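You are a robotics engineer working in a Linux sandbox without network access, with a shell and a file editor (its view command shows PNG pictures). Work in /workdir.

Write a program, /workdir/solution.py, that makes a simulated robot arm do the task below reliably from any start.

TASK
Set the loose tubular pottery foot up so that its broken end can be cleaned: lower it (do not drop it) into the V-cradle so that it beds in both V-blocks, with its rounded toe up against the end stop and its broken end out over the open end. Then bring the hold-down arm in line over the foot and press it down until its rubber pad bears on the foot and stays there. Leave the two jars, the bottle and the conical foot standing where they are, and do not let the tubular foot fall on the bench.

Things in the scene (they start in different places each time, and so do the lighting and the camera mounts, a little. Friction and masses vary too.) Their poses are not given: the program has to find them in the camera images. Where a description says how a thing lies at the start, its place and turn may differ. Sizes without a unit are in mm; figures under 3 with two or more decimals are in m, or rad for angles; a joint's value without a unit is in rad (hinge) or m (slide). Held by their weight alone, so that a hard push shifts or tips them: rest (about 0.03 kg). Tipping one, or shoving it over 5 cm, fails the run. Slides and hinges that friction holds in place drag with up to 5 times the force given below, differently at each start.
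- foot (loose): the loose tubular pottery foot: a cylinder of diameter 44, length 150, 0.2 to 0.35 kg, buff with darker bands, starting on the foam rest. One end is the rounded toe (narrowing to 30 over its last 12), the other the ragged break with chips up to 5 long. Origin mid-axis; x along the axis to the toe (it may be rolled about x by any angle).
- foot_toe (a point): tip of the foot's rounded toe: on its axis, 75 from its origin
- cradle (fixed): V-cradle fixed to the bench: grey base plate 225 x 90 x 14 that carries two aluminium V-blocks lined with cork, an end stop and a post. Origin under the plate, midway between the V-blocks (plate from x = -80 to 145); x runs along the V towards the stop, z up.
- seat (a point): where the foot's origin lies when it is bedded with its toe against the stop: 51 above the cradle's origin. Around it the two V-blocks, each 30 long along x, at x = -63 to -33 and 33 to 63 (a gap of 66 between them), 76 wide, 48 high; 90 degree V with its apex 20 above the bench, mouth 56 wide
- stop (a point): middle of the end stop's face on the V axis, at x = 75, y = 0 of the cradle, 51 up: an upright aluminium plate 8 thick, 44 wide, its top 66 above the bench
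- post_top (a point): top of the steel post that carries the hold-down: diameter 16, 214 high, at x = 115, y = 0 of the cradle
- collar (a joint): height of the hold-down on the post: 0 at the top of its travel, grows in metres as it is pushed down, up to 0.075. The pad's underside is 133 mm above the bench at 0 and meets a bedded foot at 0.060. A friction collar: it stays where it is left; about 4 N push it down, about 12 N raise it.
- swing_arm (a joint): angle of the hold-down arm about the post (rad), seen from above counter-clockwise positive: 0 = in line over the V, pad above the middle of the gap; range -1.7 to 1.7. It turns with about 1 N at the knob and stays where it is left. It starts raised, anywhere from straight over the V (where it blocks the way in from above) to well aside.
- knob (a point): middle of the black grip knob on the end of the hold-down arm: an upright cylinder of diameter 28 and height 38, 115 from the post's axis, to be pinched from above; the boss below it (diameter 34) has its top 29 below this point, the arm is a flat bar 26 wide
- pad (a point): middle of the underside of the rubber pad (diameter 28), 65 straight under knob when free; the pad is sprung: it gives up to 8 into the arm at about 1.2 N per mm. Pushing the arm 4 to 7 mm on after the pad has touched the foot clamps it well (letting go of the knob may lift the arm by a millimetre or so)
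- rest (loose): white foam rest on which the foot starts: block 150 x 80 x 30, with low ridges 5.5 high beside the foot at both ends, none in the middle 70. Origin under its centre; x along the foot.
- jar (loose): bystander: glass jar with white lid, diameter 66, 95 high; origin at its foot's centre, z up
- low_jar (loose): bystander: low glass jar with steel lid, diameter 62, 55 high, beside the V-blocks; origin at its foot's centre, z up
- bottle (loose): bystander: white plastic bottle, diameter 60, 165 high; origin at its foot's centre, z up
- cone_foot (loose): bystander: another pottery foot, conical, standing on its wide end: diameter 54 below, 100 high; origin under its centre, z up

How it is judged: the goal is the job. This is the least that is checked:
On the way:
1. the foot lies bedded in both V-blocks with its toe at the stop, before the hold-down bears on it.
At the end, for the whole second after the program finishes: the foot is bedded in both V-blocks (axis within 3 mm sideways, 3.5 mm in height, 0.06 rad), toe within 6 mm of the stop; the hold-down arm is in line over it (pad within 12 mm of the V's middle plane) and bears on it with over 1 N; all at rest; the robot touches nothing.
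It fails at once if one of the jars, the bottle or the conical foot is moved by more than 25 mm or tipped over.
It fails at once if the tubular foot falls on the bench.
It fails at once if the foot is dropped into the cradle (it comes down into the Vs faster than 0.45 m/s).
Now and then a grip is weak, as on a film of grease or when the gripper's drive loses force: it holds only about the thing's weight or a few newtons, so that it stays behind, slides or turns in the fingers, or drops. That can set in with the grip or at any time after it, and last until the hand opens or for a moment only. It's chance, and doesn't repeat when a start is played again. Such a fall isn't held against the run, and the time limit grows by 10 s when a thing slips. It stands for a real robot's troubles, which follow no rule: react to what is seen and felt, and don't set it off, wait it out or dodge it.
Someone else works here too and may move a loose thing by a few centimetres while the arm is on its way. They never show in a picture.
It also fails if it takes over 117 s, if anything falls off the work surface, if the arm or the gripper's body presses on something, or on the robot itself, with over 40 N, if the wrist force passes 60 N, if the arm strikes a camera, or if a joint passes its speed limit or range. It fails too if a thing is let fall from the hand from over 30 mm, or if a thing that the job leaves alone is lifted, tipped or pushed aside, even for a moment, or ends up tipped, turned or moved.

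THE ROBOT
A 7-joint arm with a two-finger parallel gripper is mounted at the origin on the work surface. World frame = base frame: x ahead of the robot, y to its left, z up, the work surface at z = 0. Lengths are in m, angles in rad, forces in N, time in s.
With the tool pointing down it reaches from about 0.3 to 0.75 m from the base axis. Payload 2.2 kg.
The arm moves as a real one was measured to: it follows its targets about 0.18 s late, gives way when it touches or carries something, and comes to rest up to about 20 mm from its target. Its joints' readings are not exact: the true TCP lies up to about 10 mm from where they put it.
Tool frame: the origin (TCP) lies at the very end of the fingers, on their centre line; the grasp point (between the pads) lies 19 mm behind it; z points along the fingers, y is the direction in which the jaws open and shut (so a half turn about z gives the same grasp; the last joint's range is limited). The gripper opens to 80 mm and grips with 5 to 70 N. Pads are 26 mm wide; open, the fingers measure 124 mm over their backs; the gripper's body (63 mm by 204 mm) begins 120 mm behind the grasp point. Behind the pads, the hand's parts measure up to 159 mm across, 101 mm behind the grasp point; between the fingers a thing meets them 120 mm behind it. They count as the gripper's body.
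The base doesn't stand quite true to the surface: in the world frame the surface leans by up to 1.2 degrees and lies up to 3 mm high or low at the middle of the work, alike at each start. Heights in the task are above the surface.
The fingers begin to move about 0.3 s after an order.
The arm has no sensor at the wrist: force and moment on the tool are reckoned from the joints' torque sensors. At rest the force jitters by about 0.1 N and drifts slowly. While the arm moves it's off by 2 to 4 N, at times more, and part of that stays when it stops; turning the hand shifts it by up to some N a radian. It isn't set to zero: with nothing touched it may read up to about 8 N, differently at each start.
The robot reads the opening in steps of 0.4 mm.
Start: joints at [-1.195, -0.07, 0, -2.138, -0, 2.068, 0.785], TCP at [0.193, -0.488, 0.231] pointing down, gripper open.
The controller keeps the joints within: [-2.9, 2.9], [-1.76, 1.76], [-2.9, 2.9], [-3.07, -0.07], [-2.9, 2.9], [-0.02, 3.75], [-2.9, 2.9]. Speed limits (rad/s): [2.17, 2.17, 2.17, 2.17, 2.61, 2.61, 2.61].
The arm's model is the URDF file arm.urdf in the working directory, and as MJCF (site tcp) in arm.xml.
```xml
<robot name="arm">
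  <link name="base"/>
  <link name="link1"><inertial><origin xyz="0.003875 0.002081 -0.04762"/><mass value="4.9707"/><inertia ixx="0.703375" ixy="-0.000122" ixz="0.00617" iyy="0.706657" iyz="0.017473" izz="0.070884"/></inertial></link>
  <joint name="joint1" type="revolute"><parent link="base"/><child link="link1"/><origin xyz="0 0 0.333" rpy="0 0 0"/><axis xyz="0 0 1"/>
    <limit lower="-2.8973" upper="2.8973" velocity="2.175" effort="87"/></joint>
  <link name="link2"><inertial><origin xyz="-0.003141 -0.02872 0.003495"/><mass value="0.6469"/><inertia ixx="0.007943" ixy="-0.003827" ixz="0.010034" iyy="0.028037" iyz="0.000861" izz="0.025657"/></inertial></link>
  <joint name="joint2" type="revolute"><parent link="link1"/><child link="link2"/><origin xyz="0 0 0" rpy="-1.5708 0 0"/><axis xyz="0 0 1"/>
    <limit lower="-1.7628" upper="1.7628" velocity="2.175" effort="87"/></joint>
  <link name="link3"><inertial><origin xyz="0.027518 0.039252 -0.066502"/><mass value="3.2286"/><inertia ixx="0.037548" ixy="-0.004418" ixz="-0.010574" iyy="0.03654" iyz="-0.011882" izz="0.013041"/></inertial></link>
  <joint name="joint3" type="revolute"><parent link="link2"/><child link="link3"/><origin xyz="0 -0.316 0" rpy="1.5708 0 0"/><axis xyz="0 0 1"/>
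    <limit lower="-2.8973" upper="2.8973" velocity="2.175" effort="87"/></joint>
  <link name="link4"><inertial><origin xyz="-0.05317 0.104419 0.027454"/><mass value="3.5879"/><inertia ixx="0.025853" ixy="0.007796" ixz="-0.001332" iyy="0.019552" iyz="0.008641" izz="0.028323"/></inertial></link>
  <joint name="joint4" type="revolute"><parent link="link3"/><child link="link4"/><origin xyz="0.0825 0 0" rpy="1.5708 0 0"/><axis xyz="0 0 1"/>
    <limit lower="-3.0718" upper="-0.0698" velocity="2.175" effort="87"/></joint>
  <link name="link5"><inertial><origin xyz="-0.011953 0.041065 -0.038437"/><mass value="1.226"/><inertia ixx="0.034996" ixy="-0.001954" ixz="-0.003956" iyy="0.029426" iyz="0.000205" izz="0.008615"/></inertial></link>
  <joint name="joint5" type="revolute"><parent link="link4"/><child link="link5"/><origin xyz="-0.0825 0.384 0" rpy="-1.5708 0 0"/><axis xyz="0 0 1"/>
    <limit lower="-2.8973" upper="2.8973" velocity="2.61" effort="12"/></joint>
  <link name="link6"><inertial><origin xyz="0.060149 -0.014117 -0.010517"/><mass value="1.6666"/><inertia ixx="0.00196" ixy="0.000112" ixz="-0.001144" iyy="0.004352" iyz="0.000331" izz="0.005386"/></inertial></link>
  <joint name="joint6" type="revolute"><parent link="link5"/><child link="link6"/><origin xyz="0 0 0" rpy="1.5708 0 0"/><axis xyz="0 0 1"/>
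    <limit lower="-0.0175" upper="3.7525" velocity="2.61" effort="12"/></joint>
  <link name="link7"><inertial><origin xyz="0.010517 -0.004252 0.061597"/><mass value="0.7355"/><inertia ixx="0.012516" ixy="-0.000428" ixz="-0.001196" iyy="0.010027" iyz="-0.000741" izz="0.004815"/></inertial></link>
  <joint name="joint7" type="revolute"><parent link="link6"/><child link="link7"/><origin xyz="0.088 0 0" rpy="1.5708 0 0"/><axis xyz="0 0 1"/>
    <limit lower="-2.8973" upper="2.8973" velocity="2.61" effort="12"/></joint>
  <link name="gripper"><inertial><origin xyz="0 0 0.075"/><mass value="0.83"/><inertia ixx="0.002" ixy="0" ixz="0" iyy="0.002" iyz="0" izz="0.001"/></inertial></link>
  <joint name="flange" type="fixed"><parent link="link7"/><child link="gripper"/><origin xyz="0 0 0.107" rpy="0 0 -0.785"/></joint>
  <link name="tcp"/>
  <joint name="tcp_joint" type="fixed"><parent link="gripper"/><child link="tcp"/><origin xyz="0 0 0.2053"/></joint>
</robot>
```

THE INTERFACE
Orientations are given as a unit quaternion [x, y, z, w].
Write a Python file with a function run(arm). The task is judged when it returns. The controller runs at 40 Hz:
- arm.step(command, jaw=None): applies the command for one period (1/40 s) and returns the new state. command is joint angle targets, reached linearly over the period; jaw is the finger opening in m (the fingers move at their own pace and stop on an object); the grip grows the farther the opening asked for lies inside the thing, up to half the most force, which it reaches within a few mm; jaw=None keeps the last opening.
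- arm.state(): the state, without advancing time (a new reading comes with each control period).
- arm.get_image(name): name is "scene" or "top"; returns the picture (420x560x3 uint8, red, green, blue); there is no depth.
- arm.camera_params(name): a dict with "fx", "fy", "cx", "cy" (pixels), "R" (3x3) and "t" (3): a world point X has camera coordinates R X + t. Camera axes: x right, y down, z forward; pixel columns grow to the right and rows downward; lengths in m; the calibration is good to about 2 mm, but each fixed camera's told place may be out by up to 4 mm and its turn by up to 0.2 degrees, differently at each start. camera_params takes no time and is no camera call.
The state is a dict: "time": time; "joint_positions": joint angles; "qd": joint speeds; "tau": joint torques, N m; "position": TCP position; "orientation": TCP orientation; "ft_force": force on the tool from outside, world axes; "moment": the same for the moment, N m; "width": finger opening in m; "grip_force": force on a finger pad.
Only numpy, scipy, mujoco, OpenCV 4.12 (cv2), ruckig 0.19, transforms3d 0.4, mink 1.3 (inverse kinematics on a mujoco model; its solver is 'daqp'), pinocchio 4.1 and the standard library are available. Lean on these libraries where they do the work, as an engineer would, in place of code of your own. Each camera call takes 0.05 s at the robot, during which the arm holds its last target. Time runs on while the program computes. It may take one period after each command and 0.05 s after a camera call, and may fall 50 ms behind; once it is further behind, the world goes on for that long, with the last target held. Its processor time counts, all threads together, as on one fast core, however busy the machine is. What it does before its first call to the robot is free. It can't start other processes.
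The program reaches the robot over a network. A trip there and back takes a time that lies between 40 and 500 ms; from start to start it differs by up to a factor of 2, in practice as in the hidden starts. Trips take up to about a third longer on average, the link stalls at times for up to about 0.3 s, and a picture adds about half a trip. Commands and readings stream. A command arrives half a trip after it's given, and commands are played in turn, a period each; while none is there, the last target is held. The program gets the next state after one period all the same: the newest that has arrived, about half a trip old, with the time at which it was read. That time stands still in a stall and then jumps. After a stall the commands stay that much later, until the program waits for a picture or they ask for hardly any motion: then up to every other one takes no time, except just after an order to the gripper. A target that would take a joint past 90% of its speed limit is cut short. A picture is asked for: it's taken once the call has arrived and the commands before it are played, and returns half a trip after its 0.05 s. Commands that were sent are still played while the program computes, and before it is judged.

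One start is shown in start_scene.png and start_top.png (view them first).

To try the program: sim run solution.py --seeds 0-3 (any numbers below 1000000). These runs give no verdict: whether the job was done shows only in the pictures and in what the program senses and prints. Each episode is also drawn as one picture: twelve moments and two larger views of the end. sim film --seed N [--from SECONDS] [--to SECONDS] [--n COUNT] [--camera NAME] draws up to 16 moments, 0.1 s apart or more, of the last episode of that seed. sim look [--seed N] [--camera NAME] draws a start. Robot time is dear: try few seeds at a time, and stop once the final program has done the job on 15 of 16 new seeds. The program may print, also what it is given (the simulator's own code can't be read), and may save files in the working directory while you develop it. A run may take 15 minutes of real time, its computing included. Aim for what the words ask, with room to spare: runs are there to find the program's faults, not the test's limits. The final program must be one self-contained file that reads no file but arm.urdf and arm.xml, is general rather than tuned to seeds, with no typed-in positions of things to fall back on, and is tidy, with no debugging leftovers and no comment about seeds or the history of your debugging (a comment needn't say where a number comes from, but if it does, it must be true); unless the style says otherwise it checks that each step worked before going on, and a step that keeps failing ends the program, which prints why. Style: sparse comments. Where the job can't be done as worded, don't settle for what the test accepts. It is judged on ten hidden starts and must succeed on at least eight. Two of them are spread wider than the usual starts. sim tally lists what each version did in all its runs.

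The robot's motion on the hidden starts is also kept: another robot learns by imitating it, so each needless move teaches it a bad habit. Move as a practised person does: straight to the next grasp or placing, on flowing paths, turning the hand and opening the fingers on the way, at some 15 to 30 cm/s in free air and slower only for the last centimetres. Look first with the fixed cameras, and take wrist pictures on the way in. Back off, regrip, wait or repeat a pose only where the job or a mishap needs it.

View /workdir/start_scene.png

View /workdir/start_top.png

```bash
cd /workdir; ls -la; cat arm.xml; sim --help; nproc; python -V; pip list 2>/dev/null
```

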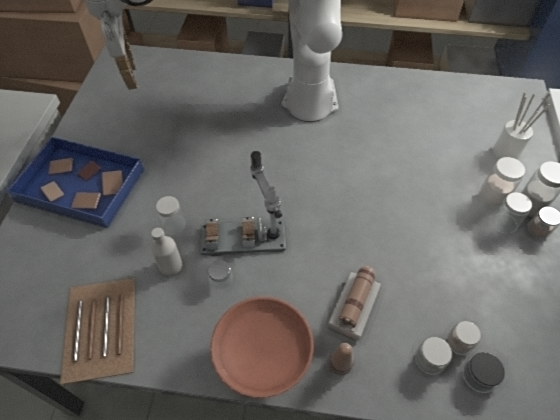

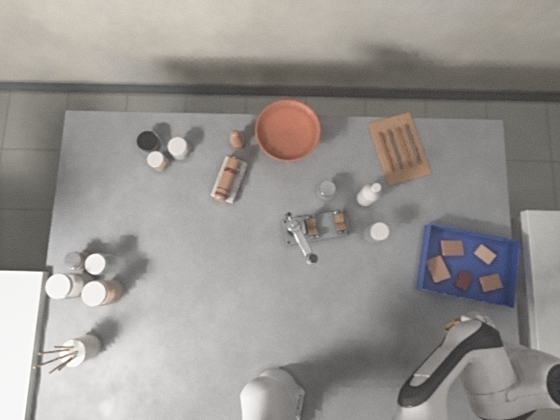

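```text
total 604
drwxr-xr-x  3 agent agent   4096 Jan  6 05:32 .
drwxr-xr-x 23 root  root    4096 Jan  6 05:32 ..
-rw-r--r--  1 agent agent   3568 Jan  1  1970 arm.urdf
-rw-r--r--  1 agent agent   2540 Jan  1  1970 arm.xml
drwxr-xr-x  2 agent agent   4096 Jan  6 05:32 pics
-rw-r--r--  1 agent agent 294291 Jan  1  1970 start_scene.png
-rw-r--r--  1 agent agent 302697 Jan  1  1970 start_top.png
<mujoco model="arm">
  <compiler angle="radian" eulerseq="XYZ"/>
  <worldbody>
    <body name="link1" pos="0 0 0.333" euler="0 0 0">
      <joint name="joint1" axis="0 0 1" range="-2.8973 2.8973" armature="0.0347"/>
      <inertial pos="0.003875 0.002081 -0.04762" mass="4.9707" fullinertia="0.703375 0.706657 0.070884 -0.000122 0.00617 0.017473"/>
      <body name="link2" pos="0 0 0" euler="-1.5708 0 0">
        <joint name="joint2" axis="0 0 1" range="-1.7628 1.7628" armature="0.0878"/>
        <inertial pos="-0.003141 -0.02872 0.003495" mass="0.6469" fullinertia="0.007943 0.028037 0.025657 -0.003827 0.010034 0.000861"/>
        <body name="link3" pos="0 -0.316 0" euler="1.5708 0 0">
          <joint name="joint3" axis="0 0 1" range="-2.8973 2.8973" armature="0.0958"/>
          <inertial pos="0.027518 0.039252 -0.066502" mass="3.2286" fullinertia="0.037548 0.03654 0.013041 -0.004418 -0.010574 -0.011882"/>
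          <body name="link4" pos="0.0825 0 0" euler="1.5708 0 0">
            <joint name="joint4" axis="0 0 1" range="-3.0718 -0.0698" armature="0.032"/>
            <inertial pos="-0.05317 0.104419 0.027454" mass="3.5879" fullinertia="0.025853 0.019552 0.028323 0.007796 -0.001332 0.008641"/>
            <body name="link5" pos="-0.0825 0.384 0" euler="-1.5708 0 0">
              <joint name="joint5" axis="0 0 1" range="-2.8973 2.8973" armature="0.0621"/>
              <inertial pos="-0.011953 0.041065 -0.038437" mass="1.226" fullinertia="0.034996 0.029426 0.008615 -0.001954 -0.003956 0.000205"/>
              <body name="link6" pos="0 0 0" euler="1.5708 0 0">
                <joint name="joint6" axis="0 0 1" range="-0.0175 3.7525" armature="0.0664"/>
                <inertial pos="0.060149 -0.014117 -0.010517" mass="1.6666" fullinertia="0.00196 0.004352 0.005386 0.000112 -0.001144 0.000331"/>
                <body name="link7" pos="0.088 0 0" euler="1.5708 0 0">
                  <joint name="joint7" axis="0 0 1" range="-2.8973 2.8973" armature="0.021"/>
                  <inertial pos="0.010517 -0.004252 0.061597" mass="0.7355" fullinertia="0.012516 0.010027 0.004815 -0.000428 -0.001196 -0.000741"/>
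                  <body name="gripper" pos="0 0 0.107" euler="0 0 -0.785">
                    <inertial pos="0 0 0.075" mass="0.83" diaginertia="0.002 0.002 0.001"/>
                    <site name="tcp" pos="0 0 0.2053"/>
                  </body>
                </body>
              </body>
            </body>
          </body>
        </body>
      </body>
    </body>
  </worldbody>
</mujoco>usage: sim [-h] {run,look,film,tally} ...

positional arguments:
  {run,look,film,tally}

options:
  -h, --help            show this help message and exit
4
Python 3.13.15
```

```bash
cd /workdir; for c in run look film tally; do sim $c --help; done; ls pics; which sim; python -c "import cv2,mujoco,scipy,ruckig,mink,pinocchio;print(cv2.__version__,mujoco.__version__,scipy.__version__)"; python -c "import matplotlib"; python -c "import PIL"; python -c "import torch"
```

```bash
cd /workdir; python -c "
import cv2
a=cv2.imread('start_scene.png');b=cv2.imread('start_top.png')
cv2.imwrite('/tmp/a.png',cv2.resize(a[130:390,130:410],None,fx=4,fy=4,interpolation=cv2.INTER_CUBIC))
cv2.imwrite('/tmp/b.png',cv2.resize(b[110:280,190:410],None,fx=5,fy=5,interpolation=cv2.INTER_CUBIC))
"
```

View /tmp/a.png

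View /tmp/b.png

```text
usage: sim run [-h] [--seeds SEEDS] [--film] program

positional arguments:
  program

options:
  -h, --help     show this help message and exit
  --seeds SEEDS
  --film
usage: sim look [-h] [--seed SEED] [--camera CAMERA]

options:
  -h, --help       show this help message and exit
  --seed SEED
  --camera CAMERA
usage: sim film [-h] [--seed SEED] [--from START] [--to STOP] [--n N]
                [--camera CAMERA]

options:
  -h, --help       show this help message and exit
  --seed SEED
  --from START
  --to STOP
  --n N
  --camera CAMERA
usage: sim tally [-h] [program]

positional arguments:
  program

options:
  -h, --help  show this help message and exit
/bin/sim
4.12.0 3.10.0 1.16.1
Traceback (most recent call last):
  File "<string>", line 1, in <module>
    import matplotlib
ModuleNotFoundError: No module named 'matplotlib'
Traceback (most recent call last):
  File "<string>", line 1, in <module>
    import torch
ModuleNotFoundError: No module named 'torch'
```

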